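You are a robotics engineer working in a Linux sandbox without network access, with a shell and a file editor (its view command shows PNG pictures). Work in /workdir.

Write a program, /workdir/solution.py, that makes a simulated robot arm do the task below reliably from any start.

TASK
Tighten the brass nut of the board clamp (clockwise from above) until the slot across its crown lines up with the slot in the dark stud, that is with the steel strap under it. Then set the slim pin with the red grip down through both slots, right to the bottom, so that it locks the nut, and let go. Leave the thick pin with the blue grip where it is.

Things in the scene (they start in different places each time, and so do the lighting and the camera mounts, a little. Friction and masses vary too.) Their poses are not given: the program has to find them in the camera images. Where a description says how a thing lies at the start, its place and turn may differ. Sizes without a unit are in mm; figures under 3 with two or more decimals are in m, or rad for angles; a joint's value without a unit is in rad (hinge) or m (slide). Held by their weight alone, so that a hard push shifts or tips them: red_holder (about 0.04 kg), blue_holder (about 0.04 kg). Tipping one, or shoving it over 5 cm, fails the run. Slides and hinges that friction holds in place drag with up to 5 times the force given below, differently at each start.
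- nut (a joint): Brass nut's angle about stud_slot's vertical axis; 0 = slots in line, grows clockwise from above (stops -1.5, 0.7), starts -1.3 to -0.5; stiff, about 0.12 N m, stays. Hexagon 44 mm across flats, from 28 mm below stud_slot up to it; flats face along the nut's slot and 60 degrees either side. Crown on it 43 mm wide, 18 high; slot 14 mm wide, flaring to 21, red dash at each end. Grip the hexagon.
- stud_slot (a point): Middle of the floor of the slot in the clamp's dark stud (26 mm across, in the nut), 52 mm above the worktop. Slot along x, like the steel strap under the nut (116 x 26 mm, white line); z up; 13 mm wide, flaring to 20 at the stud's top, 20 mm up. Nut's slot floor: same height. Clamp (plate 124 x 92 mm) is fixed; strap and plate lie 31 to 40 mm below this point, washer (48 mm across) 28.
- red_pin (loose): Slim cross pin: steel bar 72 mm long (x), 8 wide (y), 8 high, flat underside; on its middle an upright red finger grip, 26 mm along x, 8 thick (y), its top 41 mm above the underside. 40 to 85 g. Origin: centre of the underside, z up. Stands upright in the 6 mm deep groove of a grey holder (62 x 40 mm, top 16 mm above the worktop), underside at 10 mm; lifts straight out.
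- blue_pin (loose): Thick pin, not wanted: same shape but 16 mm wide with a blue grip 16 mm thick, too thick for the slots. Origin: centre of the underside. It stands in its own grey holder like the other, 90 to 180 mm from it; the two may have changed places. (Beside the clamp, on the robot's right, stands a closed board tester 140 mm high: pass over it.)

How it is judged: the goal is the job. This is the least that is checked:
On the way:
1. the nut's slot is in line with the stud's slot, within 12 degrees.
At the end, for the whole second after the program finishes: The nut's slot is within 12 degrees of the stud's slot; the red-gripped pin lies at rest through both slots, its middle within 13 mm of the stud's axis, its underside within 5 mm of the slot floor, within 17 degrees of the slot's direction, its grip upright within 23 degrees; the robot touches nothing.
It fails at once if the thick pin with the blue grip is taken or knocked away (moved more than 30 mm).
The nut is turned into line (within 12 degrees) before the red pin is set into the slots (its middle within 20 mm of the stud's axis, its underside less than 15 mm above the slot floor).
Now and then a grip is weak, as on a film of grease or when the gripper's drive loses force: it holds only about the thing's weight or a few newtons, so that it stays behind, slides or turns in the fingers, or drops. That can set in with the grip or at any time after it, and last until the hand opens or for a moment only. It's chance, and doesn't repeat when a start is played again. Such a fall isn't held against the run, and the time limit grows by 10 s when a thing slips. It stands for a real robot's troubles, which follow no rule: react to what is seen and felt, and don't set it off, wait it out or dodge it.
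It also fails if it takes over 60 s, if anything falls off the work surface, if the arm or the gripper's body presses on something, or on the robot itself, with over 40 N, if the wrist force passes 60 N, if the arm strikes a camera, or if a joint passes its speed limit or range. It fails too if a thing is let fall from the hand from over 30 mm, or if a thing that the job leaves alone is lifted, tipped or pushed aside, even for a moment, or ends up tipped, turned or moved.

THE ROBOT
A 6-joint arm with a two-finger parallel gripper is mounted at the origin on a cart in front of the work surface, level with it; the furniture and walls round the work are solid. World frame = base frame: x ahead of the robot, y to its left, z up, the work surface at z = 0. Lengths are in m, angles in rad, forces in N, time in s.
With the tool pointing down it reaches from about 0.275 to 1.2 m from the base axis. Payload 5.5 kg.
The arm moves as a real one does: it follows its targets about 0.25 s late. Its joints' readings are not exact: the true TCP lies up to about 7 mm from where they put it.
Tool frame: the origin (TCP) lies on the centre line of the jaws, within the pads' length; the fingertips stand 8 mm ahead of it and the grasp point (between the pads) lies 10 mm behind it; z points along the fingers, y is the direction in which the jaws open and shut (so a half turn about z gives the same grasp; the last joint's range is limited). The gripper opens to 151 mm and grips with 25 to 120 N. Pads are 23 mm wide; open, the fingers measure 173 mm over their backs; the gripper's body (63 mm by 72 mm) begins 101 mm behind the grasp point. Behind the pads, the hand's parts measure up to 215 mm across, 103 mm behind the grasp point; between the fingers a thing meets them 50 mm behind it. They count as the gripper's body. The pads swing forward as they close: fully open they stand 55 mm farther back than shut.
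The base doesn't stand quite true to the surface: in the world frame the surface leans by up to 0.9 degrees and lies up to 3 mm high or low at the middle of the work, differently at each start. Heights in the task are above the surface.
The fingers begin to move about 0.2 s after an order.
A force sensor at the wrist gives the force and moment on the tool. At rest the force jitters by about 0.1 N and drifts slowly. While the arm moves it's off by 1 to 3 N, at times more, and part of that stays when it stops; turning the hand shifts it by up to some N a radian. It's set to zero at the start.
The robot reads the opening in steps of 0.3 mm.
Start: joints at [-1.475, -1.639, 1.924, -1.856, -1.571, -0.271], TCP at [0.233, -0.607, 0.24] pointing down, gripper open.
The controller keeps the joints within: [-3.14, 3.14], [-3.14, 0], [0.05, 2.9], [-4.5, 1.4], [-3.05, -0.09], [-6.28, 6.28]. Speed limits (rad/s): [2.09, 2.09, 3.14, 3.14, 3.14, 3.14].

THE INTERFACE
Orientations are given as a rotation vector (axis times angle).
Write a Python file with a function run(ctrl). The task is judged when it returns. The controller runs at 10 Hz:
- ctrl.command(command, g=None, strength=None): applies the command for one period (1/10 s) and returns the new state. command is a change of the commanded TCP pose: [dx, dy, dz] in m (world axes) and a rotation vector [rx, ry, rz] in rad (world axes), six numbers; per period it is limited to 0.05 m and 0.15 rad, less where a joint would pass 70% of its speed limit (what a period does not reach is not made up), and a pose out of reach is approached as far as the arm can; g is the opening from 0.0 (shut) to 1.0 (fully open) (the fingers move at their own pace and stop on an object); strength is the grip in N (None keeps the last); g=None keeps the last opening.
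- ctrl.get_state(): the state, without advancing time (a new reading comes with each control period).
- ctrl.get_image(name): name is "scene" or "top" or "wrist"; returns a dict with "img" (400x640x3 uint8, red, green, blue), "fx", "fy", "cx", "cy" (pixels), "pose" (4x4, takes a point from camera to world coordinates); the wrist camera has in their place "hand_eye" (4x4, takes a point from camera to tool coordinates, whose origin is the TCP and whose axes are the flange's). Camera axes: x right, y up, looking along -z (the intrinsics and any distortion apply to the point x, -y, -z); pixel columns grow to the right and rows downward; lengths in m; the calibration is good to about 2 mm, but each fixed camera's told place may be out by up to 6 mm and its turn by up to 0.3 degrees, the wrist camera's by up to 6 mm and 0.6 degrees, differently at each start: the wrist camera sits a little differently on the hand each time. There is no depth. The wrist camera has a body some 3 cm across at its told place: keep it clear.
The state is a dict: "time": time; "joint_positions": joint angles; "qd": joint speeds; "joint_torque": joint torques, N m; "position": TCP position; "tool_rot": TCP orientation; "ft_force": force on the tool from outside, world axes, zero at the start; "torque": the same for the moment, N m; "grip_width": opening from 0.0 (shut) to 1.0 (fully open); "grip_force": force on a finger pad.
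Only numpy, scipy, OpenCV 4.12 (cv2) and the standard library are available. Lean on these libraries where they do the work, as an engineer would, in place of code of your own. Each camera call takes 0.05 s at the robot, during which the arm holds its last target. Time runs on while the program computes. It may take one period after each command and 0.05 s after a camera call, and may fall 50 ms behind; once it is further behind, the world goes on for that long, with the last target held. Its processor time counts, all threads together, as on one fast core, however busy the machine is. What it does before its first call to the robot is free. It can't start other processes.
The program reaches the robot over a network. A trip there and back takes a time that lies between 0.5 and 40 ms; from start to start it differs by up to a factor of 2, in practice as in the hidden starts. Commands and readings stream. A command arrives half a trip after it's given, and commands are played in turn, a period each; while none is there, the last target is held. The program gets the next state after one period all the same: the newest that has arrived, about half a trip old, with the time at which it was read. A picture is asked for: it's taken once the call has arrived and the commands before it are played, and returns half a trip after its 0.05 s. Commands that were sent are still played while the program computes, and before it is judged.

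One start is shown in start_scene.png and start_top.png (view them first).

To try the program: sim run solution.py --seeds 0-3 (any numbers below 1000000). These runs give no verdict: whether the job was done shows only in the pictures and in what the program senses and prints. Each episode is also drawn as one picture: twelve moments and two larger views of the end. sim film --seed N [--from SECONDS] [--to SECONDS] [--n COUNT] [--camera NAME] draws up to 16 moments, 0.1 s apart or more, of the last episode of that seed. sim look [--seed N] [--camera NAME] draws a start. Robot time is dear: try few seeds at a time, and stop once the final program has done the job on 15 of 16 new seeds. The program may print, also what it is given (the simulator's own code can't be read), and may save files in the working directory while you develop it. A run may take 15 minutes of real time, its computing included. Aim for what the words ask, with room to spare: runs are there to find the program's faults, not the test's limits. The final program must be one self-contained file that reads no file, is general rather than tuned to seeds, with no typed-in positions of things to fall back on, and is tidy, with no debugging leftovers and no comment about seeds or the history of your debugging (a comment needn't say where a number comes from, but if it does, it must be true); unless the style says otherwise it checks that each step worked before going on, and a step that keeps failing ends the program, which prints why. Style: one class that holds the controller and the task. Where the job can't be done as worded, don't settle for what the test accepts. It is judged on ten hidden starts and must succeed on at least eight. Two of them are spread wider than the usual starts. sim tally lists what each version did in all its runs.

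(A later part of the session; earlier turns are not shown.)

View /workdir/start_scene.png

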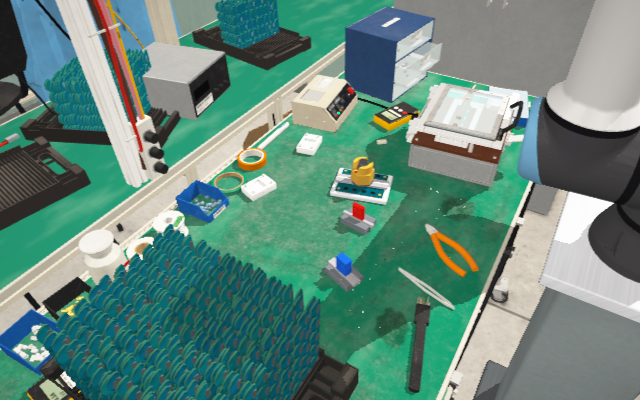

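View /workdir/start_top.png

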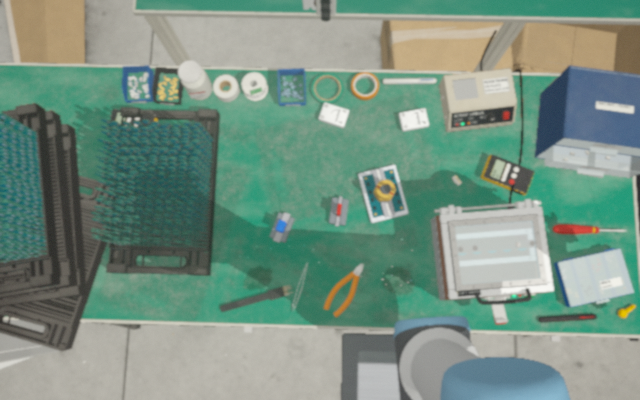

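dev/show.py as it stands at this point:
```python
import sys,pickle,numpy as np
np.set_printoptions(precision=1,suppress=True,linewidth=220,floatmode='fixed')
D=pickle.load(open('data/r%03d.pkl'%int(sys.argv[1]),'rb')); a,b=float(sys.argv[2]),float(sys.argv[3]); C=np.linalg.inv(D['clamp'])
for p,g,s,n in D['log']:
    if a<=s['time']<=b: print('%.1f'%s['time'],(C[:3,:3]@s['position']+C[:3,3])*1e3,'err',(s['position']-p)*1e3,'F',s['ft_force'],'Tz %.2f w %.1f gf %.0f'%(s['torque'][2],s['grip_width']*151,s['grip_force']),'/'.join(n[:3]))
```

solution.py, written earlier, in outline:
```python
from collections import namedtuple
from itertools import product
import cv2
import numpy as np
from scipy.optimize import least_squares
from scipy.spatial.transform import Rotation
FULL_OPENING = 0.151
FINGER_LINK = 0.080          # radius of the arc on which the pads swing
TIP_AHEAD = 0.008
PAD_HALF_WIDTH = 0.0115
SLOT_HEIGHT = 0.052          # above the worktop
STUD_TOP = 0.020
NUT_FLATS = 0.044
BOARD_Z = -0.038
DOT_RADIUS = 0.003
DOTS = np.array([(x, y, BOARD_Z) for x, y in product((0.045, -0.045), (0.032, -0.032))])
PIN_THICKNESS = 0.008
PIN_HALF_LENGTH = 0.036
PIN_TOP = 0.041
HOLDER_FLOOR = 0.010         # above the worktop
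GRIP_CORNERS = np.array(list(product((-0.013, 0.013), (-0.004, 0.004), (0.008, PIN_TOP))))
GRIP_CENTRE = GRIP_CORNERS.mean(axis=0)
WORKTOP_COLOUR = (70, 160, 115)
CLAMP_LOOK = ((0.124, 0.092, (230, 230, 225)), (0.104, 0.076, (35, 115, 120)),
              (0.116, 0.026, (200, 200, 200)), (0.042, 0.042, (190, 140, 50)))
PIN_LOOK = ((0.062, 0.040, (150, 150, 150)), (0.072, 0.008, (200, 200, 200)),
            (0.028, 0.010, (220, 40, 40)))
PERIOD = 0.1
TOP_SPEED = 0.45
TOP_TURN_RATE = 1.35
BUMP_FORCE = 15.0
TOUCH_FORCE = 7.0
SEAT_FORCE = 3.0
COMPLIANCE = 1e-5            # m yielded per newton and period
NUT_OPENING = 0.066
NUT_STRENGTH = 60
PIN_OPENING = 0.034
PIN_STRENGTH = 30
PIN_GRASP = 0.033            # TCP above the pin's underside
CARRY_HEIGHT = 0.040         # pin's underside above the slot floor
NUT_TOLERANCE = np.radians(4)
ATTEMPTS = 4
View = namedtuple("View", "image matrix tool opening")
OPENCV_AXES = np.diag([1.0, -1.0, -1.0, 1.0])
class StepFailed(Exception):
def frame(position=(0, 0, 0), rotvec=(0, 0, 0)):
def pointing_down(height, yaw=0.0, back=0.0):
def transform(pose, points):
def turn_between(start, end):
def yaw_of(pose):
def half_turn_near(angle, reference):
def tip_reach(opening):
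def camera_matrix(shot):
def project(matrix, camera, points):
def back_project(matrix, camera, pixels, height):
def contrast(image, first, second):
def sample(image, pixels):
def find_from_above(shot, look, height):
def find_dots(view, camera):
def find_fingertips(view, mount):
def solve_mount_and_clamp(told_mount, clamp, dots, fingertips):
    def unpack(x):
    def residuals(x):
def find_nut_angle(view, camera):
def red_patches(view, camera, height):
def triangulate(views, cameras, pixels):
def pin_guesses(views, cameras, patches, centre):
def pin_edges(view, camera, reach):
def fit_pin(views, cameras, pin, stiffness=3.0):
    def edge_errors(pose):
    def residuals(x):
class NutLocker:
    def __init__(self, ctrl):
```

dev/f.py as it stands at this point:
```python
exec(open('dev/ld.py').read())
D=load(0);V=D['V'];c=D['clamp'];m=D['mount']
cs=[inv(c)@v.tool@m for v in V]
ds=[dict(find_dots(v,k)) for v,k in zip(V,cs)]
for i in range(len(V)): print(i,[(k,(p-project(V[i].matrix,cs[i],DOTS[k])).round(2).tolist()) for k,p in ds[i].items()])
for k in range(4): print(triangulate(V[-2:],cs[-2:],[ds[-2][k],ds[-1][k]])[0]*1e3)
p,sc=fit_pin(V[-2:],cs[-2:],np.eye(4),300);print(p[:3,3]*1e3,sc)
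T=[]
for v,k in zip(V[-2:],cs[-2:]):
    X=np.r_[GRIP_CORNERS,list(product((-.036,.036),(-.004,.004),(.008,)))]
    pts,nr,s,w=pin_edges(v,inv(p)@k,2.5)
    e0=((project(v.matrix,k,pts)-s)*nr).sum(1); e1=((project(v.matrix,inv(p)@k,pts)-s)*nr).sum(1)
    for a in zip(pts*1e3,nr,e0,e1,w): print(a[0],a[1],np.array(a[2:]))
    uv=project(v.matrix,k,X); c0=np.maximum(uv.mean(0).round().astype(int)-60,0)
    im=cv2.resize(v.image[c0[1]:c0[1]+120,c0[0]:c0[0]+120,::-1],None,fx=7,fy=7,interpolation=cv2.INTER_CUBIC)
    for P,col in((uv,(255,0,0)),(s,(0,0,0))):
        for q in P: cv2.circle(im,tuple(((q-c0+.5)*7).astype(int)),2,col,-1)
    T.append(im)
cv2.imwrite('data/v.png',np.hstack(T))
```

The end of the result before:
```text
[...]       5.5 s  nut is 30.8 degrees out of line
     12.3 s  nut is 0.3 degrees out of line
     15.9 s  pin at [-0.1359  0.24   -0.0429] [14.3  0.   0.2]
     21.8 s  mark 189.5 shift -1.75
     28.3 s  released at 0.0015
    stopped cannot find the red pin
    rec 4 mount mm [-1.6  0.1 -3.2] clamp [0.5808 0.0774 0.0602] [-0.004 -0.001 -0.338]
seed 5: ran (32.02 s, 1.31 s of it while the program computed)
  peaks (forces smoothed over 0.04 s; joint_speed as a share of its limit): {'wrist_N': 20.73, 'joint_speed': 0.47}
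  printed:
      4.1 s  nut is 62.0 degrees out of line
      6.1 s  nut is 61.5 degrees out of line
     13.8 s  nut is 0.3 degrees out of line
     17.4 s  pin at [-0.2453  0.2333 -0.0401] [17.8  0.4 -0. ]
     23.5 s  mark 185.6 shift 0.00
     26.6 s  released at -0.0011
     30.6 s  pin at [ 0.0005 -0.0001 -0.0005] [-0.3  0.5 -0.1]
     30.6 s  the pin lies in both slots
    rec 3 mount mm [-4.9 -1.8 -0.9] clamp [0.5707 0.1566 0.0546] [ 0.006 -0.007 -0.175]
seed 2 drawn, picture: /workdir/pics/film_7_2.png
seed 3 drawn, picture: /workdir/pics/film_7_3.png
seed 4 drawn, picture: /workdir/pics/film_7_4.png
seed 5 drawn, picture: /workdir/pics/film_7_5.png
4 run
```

```bash
cd /workdir; python3 dev/show.py 2 24.6 25.9;python3 dev/show.py 4 17.8 22;  python3 dev/show.py 4 27 28.6; cat > dev/f.py <<'E'
exec(open('dev/ld.py').read())
rows=[]
for n in (1,4):
    D=load(n);V=D['V'];c=D['clamp'];m=D['mount']
    rows.append(np.hstack([cv2.resize(v.image[60:260,220:420,::-1],None,fx=2,fy=2,interpolation=cv2.INTER_CUBIC) for v in V[-4:]]))
    vs=V[-2:];cs=[v.tool@m for v in vs]
    P=[red_patches(v,k,c[2,3]+.025) for v,k in zip(vs,cs)]; print([[ (p[0],len(p[1])) for p in q] for q in P])
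    for pair in product(*P):
        pa=[p[1] for p in pair]
        ce,miss=triangulate(vs,cs,[p.mean(0) for p in pa]); print(ce,miss)
        for gs in pin_guesses(vs,cs,pa,ce):
            p,sc=fit_pin(vs,cs,gs);p=inv(c)@p; print('  ',eul(inv(c)@gs),p[:3,3]*1e3,eul(p).round(1),round(sc,2))
cv2.imwrite('data/v.png',np.vstack(rows))
E
python3 dev/f.py
```

View /workdir/data/v.png

```text
24.6 [-0.1 -0.0 34.9] err [-0.1 -0.0  0.9] F [ 0.2 -0.2 -0.4] Tz 0.01 w 5.9 gf 30 move/insert/lock_nut
24.7 [-0.1 -0.1 34.5] err [-0.1 -0.0  0.9] F [-0.1 -0.5 -0.3] Tz 0.00 w 5.9 gf 30 move/insert/lock_nut
24.8 [-0.1 -0.0 34.2] err [-0.1 -0.0  0.9] F [ 0.0 -0.2 -0.4] Tz 0.00 w 5.9 gf 30 move/insert/lock_nut
24.9 [-0.1 -0.0 33.8] err [-0.1 -0.0  0.9] F [ 0.0 -0.1 -0.2] Tz 0.01 w 5.9 gf 30 move/insert/lock_nut
25.0 [-0.1 -0.0 33.4] err [-0.1 -0.0  0.9] F [ 0.1 -0.1 -0.2] Tz 0.00 w 5.9 gf 30 move/insert/lock_nut
25.1 [-0.1 -0.1 33.0] err [-0.1 -0.0  0.9] F [ 0.1 -0.2 -0.7] Tz 0.00 w 5.9 gf 30 move/insert/lock_nut
25.2 [-0.1 -0.1 32.6] err [-0.1 -0.0  0.9] F [ 0.2 -0.2 -0.6] Tz -0.00 w 5.9 gf 30 move/insert/lock_nut
25.3 [-0.1 -0.0 32.2] err [-0.1 -0.0  0.9] F [ 0.2 -0.1 -1.1] Tz 0.01 w 5.9 gf 30 move/insert/lock_nut
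25.4 [-0.0 -0.0 31.9] err [-0.0 -0.0  1.0] F [-0.8 -0.2  2.9] Tz 0.00 w 5.9 gf 30 move/insert/lock_nut
25.5 [ 0.2  0.1 31.8] err [0.2 0.0 0.5] F [-1.9 -0.4  7.2] Tz 0.00 w 5.9 gf 31 move/insert/lock_nut
25.6 [ 0.4  0.2 31.8] err [0.4 0.0 0.2] F [-1.9 -0.4  7.9] Tz 0.00 w 5.9 gf 31 move/insert/lock_nut
25.7 [ 0.4  0.1 31.9] err [ 0.4  0.0 -0.1] F [-1.0 -0.3  5.8] Tz 0.00 w 5.9 gf 31 move/insert/lock_nut
25.8 [ 0.3  0.1 31.9] err [ 0.3  0.0 -0.0] F [ 0.5 -0.1  2.2] Tz 0.00 w 5.9 gf 30 release/insert/lock_nut
17.9 [-135.7  239.9    7.1] err [ 0.1  0.0 14.5] F [ 0.3 -0.1  0.5] Tz -0.00 w 34.1 gf 0 move/pick/lock_nut
17.9 [-135.7  239.9    1.2] err [ 0.0  0.0 11.1] F [ 1.1  0.5 -0.1] Tz 0.00 w 34.1 gf 0 move/pick/lock_nut
18.1 [-135.8  239.9   -3.7] err [-0.0 -0.0  6.2] F [ 0.5 -0.5  0.5] Tz 0.00 w 34.1 gf 0 move/pick/lock_nut
18.1 [-135.9  239.8   -6.8] err [-0.1 -0.0  3.1] F [ 1.1 -0.0  0.2] Tz 0.01 w 34.1 gf 0 move/pick/lock_nut
18.2 [-135.8  239.9   -8.4] err [-0.1 -0.0  1.5] F [ 0.7 -0.4 -0.4] Tz 0.01 w 34.1 gf 0 move/pick/lock_nut
18.4 [-135.8  239.9   -9.2] err [-0.0 -0.0  0.7] F [ 0.9 -0.6 -0.3] Tz 0.02 w 34.1 gf 0 move/pick/lock_nut
18.4 [-135.8  239.9   -9.5] err [-0.0 -0.0  0.3] F [ 0.6 -0.2  0.1] Tz 0.01 w 34.1 gf 0 move/pick/lock_nut
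18.6 [-135.8  239.9   -9.7] err [-0.0 -0.0  0.2] F [ 0.8 -0.4  0.1] Tz 0.01 w 34.1 gf 0 give_way/grip/pick
18.6 [-135.8  239.9   -9.8] err [-0.0 -0.0  0.1] F [ 0.7 -0.4  0.1] Tz 0.01 w 34.1 gf 0 give_way/grip/pick
18.8 [-135.8  239.9   -9.8] err [ 0.0 -0.0  0.0] F [ 0.7 -0.4  0.1] Tz 0.01 w 21.0 gf 0 give_way/grip/pick
18.9 [-135.7  240.0   -9.7] err [0.1 0.0 0.2] F [-1.6 -0.9 13.6] Tz 0.01 w 5.9 gf 31 give_way/grip/pick
18.9 [-135.5  240.1   -9.6] err [0.3 0.1 0.2] F [ 0.9 -0.5  3.5] Tz 0.01 w 5.9 gf 31 give_way/grip/pick
19.1 [-135.6  240.1   -9.5] err [ 0.3  0.1 -4.4] F [ 0.9 -0.5 -0.6] Tz 0.01 w 5.9 gf 30 move/travel/pick
19.2 [-135.9  239.8   -8.4] err [ -0.2  -0.1 -12.6] F [ 0.3 -0.3 -1.2] Tz 0.01 w 5.9 gf 30 move/travel/pick
19.3 [-136.0  239.7   -4.2] err [ -0.2  -0.1 -22.4] F [ 1.2 -0.7 -1.6] Tz 0.01 w 5.9 gf 30 move/travel/pick
19.4 [-135.9  239.8    3.7] err [ -0.2  -0.1 -28.5] F [-0.3 -0.1 -1.2] Tz 0.00 w 5.9 gf 30 move/travel/pick
19.5 [-135.8  239.8   14.5] err [  0.0  -0.0 -31.7] F [-0.1  0.0 -1.2] Tz 0.00 w 5.9 gf 30 move/travel/pick
19.6 [-135.6  239.9   26.9] err [  0.2   0.0 -33.3] F [ 0.2 -0.1 -0.5] Tz 0.00 w 5.9 gf 30 move/travel/pick
19.7 [-135.5  239.9   40.0] err [  0.3   0.1 -29.5] F [ 0.1 -0.2 -1.1] Tz 0.01 w 5.9 gf 30 move/travel/pick
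19.8 [-135.4  239.9   52.3] err [  0.4   0.1 -21.9] F [-0.2  1.3  0.4] Tz 0.01 w 5.9 gf 30 move/travel/pick
19.9 [-135.3  239.7   61.9] err [ -1.2   8.9 -12.3] F [0.9 0.2 0.4] Tz -0.01 w 5.9 gf 30 move/travel/insert
20.0 [-133.9  237.1   68.0] err [-4.0 24.1 -6.2] F [ 1.3  0.5 -0.3] Tz 0.00 w 5.9 gf 30 move/travel/insert
20.1 [-129.7  229.7   71.2] err [-7.4 42.9 -3.0] F [ 0.8  2.3 -0.6] Tz 0.00 w 5.9 gf 30 move/travel/insert
20.2 [-121.9  216.2   72.7] err [-9.3 54.6 -1.4] F [1.2 1.7 0.4] Tz -0.00 w 5.9 gf 30 move/travel/insert
20.3 [-111.1  197.8   73.4] err [-10.2  60.9  -0.6] F [0.7 0.2 0.1] Tz -0.00 w 5.9 gf 30 move/travel/insert
20.4 [-98.9 176.7  73.7] err [-10.4  63.9  -0.2] F [ 1.9  0.0 -0.2] Tz -0.00 w 5.9 gf 30 move/travel/insert
20.5 [-85.9 154.1  73.7] err [-10.5  65.5  -0.1] F [ 0.3 -0.0  0.2] Tz 0.00 w 5.9 gf 30 move/travel/insert
20.6 [-72.6 130.8  73.6] err [-10.5  66.2  -0.0] F [0.2 0.0 0.0] Tz 0.00 w 5.9 gf 30 move/travel/insert
20.7 [-59.1 107.2  73.5] err [-10.5  66.6   0.0] F [-0.5 -1.2  0.1] Tz -0.00 w 5.9 gf 30 move/travel/insert
20.8 [-45.6  83.5  73.4] err [-10.5  66.8   0.0] F [-0.5 -1.6  0.1] Tz 0.01 w 5.9 gf 30 move/travel/insert
20.9 [-32.2  59.8  73.3] err [-8.9 58.1 -0.0] F [ 0.1 -1.8 -0.6] Tz -0.00 w 5.9 gf 30 move/travel/insert
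21.0 [-20.2  38.4  73.2] err [-6.4 42.9  0.0] F [-0.2 -1.3 -0.9] Tz -0.01 w 5.9 gf 30 move/travel/insert
21.1 [-11.2  21.6  73.1] err [-3.4 24.1 -0.0] F [-0.2 -1.1 -0.5] Tz -0.00 w 7.0 gf 16 move/travel/insert
21.2 [-5.6 11.0 73.0] err [-1.6 12.2 -0.0] F [ 1.0 -0.9 -0.8] Tz 0.00 w 5.0 gf 35 move/travel/insert
21.3 [-2.7  5.3 73.0] err [-0.8  5.9 -0.0] F [ 1.0 -0.0 -0.4] Tz 0.00 w 5.0 gf 35 move/travel/insert
21.4 [-1.3  2.5 73.0] err [-0.4  2.8 -0.0] F [ 0.7  0.0 -0.8] Tz -0.01 w 5.0 gf 35 move/travel/insert
21.5 [-0.6  1.2 73.0] err [-0.2  1.3 -0.1] F [ 0.1  0.7 -0.6] Tz -0.00 w 5.0 gf 35 move/travel/insert
21.6 [-0.3  0.5 73.0] err [-0.1  0.6 -0.0] F [ 0.2  0.3 -0.6] Tz -0.00 w 5.0 gf 35 move/travel/insert
21.7 [-0.2  0.2 72.9] err [-0.1  0.3 -0.1] F [ 0.4  0.6 -0.2] Tz -0.01 w 5.0 gf 35 move/travel/insert
21.9 [-0.1  0.0 72.9] err [-0.1  0.1  1.6] F [ 0.3  0.5 -0.3] Tz -0.00 w 5.0 gf 35 move/insert/lock_nut
22.0 [-0.0  0.0 72.4] err [-0.0  0.0  4.4] F [0.4 0.4 0.3] Tz -0.00 w 5.0 gf 35 move/insert/lock_nut
27.1 [-0.1 -0.0 37.8] err [-0.1 -0.0  0.9] F [ 0.0  0.6 -0.6] Tz -0.00 w 5.0 gf 35 move/insert/lock_nut
27.2 [-0.1 -0.0 37.4] err [-0.1  0.0  0.9] F [ 0.2  0.8 -0.4] Tz -0.01 w 5.0 gf 35 move/insert/lock_nut
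27.3 [-0.1 -0.0 37.0] err [-0.1  0.0  0.9] F [ 0.4  0.4 -0.1] Tz 0.00 w 5.0 gf 35 move/insert/lock_nut
27.4 [-0.1 -0.0 36.6] err [-0.1  0.0  0.9] F [ 0.6  0.6 -0.3] Tz 0.00 w 5.0 gf 35 move/insert/lock_nut
27.5 [-0.1 -0.0 36.2] err [-0.1 -0.0  0.9] F [ 0.5  0.4 -0.2] Tz -0.00 w 5.0 gf 35 move/insert/lock_nut
27.6 [-0.1 -0.0 35.8] err [-0.1  0.0  0.9] F [ 0.4  0.4 -0.1] Tz 0.00 w 5.0 gf 35 move/insert/lock_nut
27.7 [-0.1 -0.0 35.4] err [-0.1 -0.0  0.9] F [ 0.3  0.3 -0.2] Tz 0.00 w 5.0 gf 35 move/insert/lock_nut
27.8 [-0.1 -0.0 35.0] err [-0.1  0.0  0.9] F [ 0.4  0.1 -0.4] Tz -0.00 w 5.0 gf 35 move/insert/lock_nut
27.9 [-0.1 -0.0 34.6] err [-0.1 -0.0  0.9] F [0.4 0.1 0.9] Tz -0.00 w 5.0 gf 35 move/insert/lock_nut
28.0 [ 0.2  0.0 34.5] err [ 0.2 -0.0  1.2] F [-0.5  0.3  5.7] Tz 0.00 w 5.0 gf 36 move/insert/lock_nut
28.1 [ 0.5  0.1 34.4] err [ 0.4 -0.1  0.7] F [-1.2  0.5  9.5] Tz -0.00 w 5.0 gf 36 move/insert/lock_nut
28.2 [ 0.6  0.1 34.4] err [ 0.5 -0.1  0.3] F [-1.4  0.4  9.9] Tz 0.00 w 5.0 gf 37 move/insert/lock_nut
28.3 [ 0.6  0.1 34.5] err [ 0.5 -0.1 -0.0] F [-0.4  0.2  7.5] Tz -0.01 w 5.0 gf 36 move/insert/lock_nut
28.4 [ 0.5  0.1 34.5] err [ 0.4 -0.1  0.1] F [0.6 0.1 4.2] Tz -0.01 w 5.0 gf 36 release/insert/lock_nut
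28.5 [ 0.5  0.1 34.6] err [ 0.3 -0.0  0.1] F [ 0.9 -0.0  2.6] Tz -0.01 w 5.0 gf 36 release/insert/lock_nut
28.6 [ 0.2 -0.0 34.4] err [ 0.0 -0.0 -0.1] F [ 0.2 -0.2  0.4] Tz 0.00 w 18.2 gf 0 release/insert/lock_nut
[[(array([0.53, 0.09, 0.08]), 813)], [(array([0.53, 0.09, 0.08]), 815)]]
[0.53 0.09 0.08] 7.035956836526073e-05
   [2.4  1.07 0.08] [-5.72 -0.34  0.42] [-1.   9.9 -0.1] 0.45
   [-153.83   24.05   24.44] [18.29 -1.93 12.34] [-164.3   27.1   14.4] 0.23
   [-27.39 -24.03  24.49] [16.14  0.54 12.86] [-22.4 -17.2  16.5] 0.3
   [-159.6    -0.99   24.59] [ 1.8  -9.26  8.37] [-159.1   -7.7   19.2] 0.27
   [170.33 -26.06  25.16] [-9.61 -6.39 13.95] [172.  -23.2  20.4] 0.25
   [ 8.49 26.06 25.21] [-9.19  5.73 10.91] [ 8.3 21.2 19.8] 0.22
[[(array([0.58, 0.08, 0.09]), 707)], [(array([0.58, 0.08, 0.09]), 725)]]
[0.58 0.08 0.09] 4.473985033347559e-05
   [1.35 0.11 0.23] [ 0.42 -0.02  0.89] [ 0.4  2.3 -0.3] 0.45
   [-154.76   25.     24.73] [19.21 -1.77 18.09] [-164.    37.6   17.1] 0.29
   [-22.72 -24.81  25.18] [18.88  2.03 19.08] [-15.8 -37.4  18.1] 0.28
   [-160.65   -0.03   24.75] [ 0.86 -8.42  3.73] [-163.9   -7.2   16.4] 0.31
   [-10.65   0.15  25.2 ] [0.96 6.53 3.97] [-9.9  4.8 14.9] 0.36
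   [-64.64 -24.75  50.  ] [21.16  0.97 19.89] [-62.  -31.4  37.4] 0.21
```

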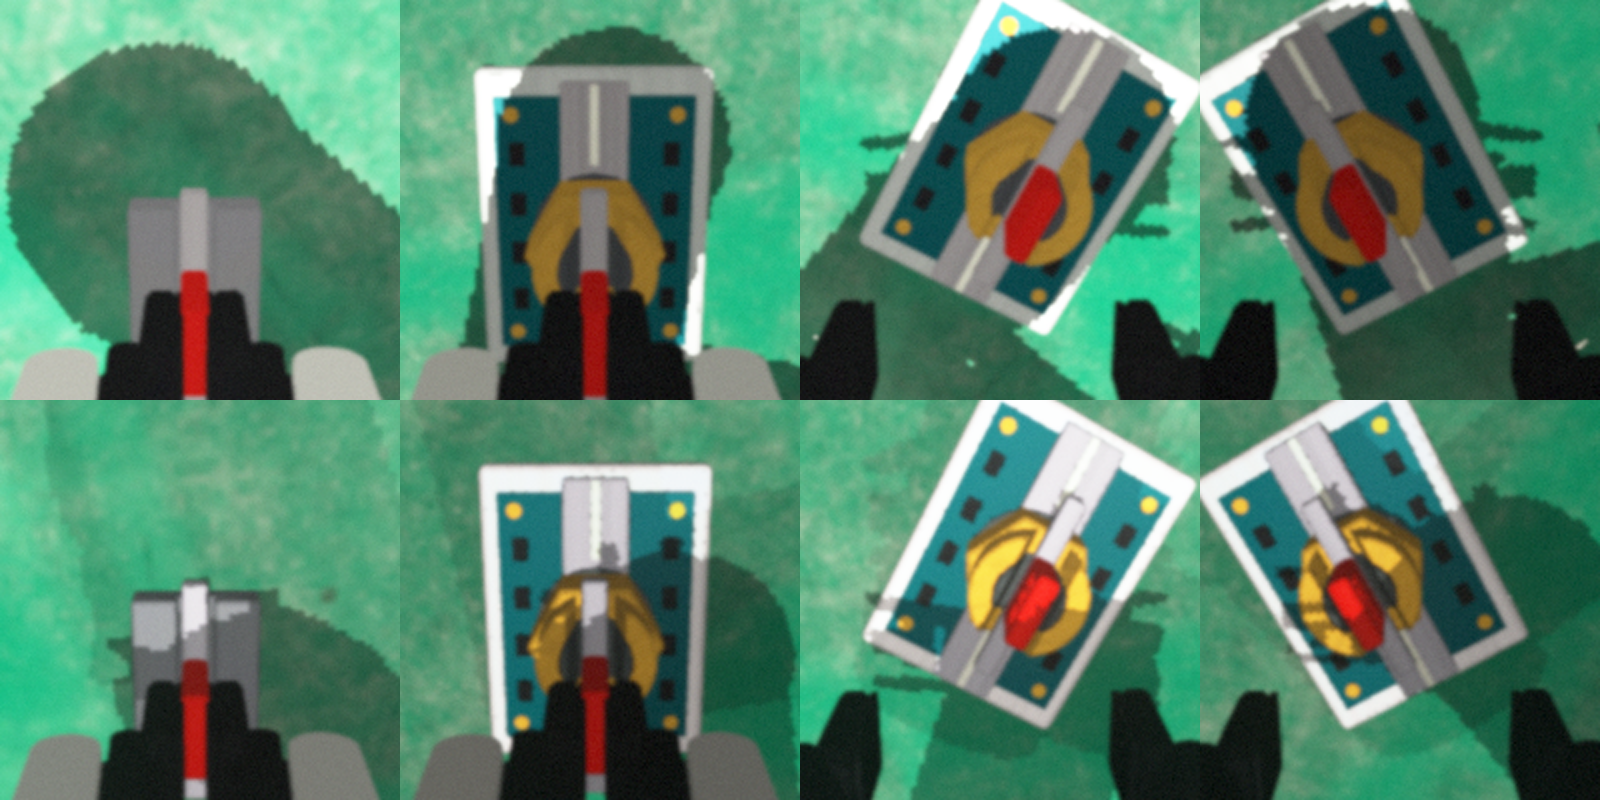

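```bash
cd /workdir; cat > dev/g.py <<'E'
exec(open('dev/ld.py').read())
import solution as S
sets=[]
for n in (1,2,3,4):
    D=load(n);V=D['V'];c=D['clamp'];m=D['mount']
    for vs in (V[3:5],V[-2:]):
        cs=[v.tool@m for v in vs]; mid=transform(vs[0].tool,[0,0,.06])
        pa=[min(red_patches(v,k,mid[2]),key=lambda p:np.linalg.norm(p[0]-mid))[1] for v,k in zip(vs,cs)]
        ce,_=triangulate(vs,cs,[p.mean(0) for p in pa])
        g=pin_guesses(vs,cs,pa,ce)[0]
        sets.append((vs,cs,frame(ce-GRIP_CENTRE,(0,0,yaw_of(g))),c))
for a,b,ch,z0,z1 in [(13,4,0,8,41),(13,4,1,8,41),(13,4,1.5,8,41),(13,4,2,8,41),(12.7,3.8,1,8,41),(12.7,3.8,1.5,8,41),(12.7,3.8,1,8,40.3),(12.7,3.8,1,9,41),(12.4,3.8,.6,8,41)]:
    S.GRIP_CORNERS=np.array([(sx*x,sy*y,z) for sx in(-1,1) for sy in(-1,1) for x,y in((a,b-ch),(a-ch,b)) for z in(z0,z1)])/1e3
    R=[fit_pin(vs,cs,g,300) for vs,cs,g,c in sets]; F=[fit_pin(vs,cs,g) for vs,cs,g,c in sets]
    print((a,b,ch,z0,z1),np.array([r[1] for r in R]),'z',np.array([(inv(s[3])@r[0])[2,3]*1e3 for r,s in zip(R,sets)]).round(1),'pitch',np.array([eul(r[0])[1] for r in F]).round(0))
T=[]
for n in (0,1,2,3,4):
    im=load(n)['ims'][0][1]['img']; b=cv2.GaussianBlur(im,(0,0),.8)
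    g=(contrast(b,1,0)>.06)&(contrast(b,1,2)>.06)
    o=im[:,:,::-1].copy(); o[~g]=o[~g]//2+np.array([100,0,100],np.uint8); T.append(o)
cv2.imwrite('data/v.png',np.vstack([np.hstack(T[:2]),np.hstack(T[2:4]),np.hstack([T[4],T[4]*0])]))
E
python3 dev/g.py
```

View /workdir/data/v.png

```text
(13, 4, 0, 8, 41) [0.77 0.49 0.73 0.66 0.78 0.59 0.85 0.49] z [-42.5  -1.4 -42.1  -1.1 -40.1  -0.4 -42.9  -1. ] pitch [-0.  9. -1.  0. -0.  1.  0.  2.]
(13, 4, 1, 8, 41) [0.86 0.57 0.76 0.68 0.87 0.6  0.86 0.46] z [-42.6  -1.  -42.1  -1.  -40.2  -0.4 -42.9  -0.6] pitch [-0.  9. -1.  0. -0.  1.  0.  2.]
(13, 4, 1.5, 8, 41) [0.86 0.55 0.81 0.74 0.87 0.63 0.89 0.54] z [-42.5  -0.9 -42.   -0.9 -40.1  -0.4 -42.8  -0.6] pitch [-0.  8. -1.  0. -0.  1.  0.  2.]
(13, 4, 2, 8, 41) [0.84 0.54 0.87 0.79 0.93 0.65 0.92 0.6 ] z [-42.7  -0.8 -42.   -0.9 -40.2  -0.2 -42.9  -0.9] pitch [-0.  9. -1.  0. -0.  1.  1.  1.]
(12.7, 3.8, 1, 8, 41) [0.85 0.56 0.91 0.77 0.97 0.73 0.92 0.66] z [-42.3  -0.5 -41.9  -0.8 -39.9   0.1 -42.5  -0.4] pitch [-1. -0. -1.  1. -1.  1.  0.  1.]
(12.7, 3.8, 1.5, 8, 41) [0.85 0.55 0.95 0.79 0.98 0.75 0.95 0.66] z [-42.3  -0.5 -42.   -0.7 -39.8   0.1 -42.5  -0.5] pitch [-1. -0. -1.  0. -1.  1.  0.  1.]
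(12.7, 3.8, 1, 8, 40.3) [0.83 0.52 0.93 0.79 0.98 0.73 0.92 0.64] z [-42.1  -0.1 -41.8  -0.5 -39.7   0.4 -42.2   0. ] pitch [-1. -0. -0.  1. -1.  1.  1.  1.]
(12.7, 3.8, 1, 9, 41) [0.87 0.56 0.92 0.78 0.98 0.73 0.95 0.66] z [-42.5  -0.8 -42.   -1.  -40.   -0.  -42.5  -0.6] pitch [-1. -1. -1.  1. -1.  1.  0.  1.]
(12.4, 3.8, 0.6, 8, 41) [0.82 0.56 0.91 0.79 0.94 0.7  0.94 0.58] z [-42.3  -0.5 -41.9  -0.7 -39.9   0.1 -42.4  -0. ] pitch [-1.  8. -0.  1. -1.  0.  1.  0.]
```

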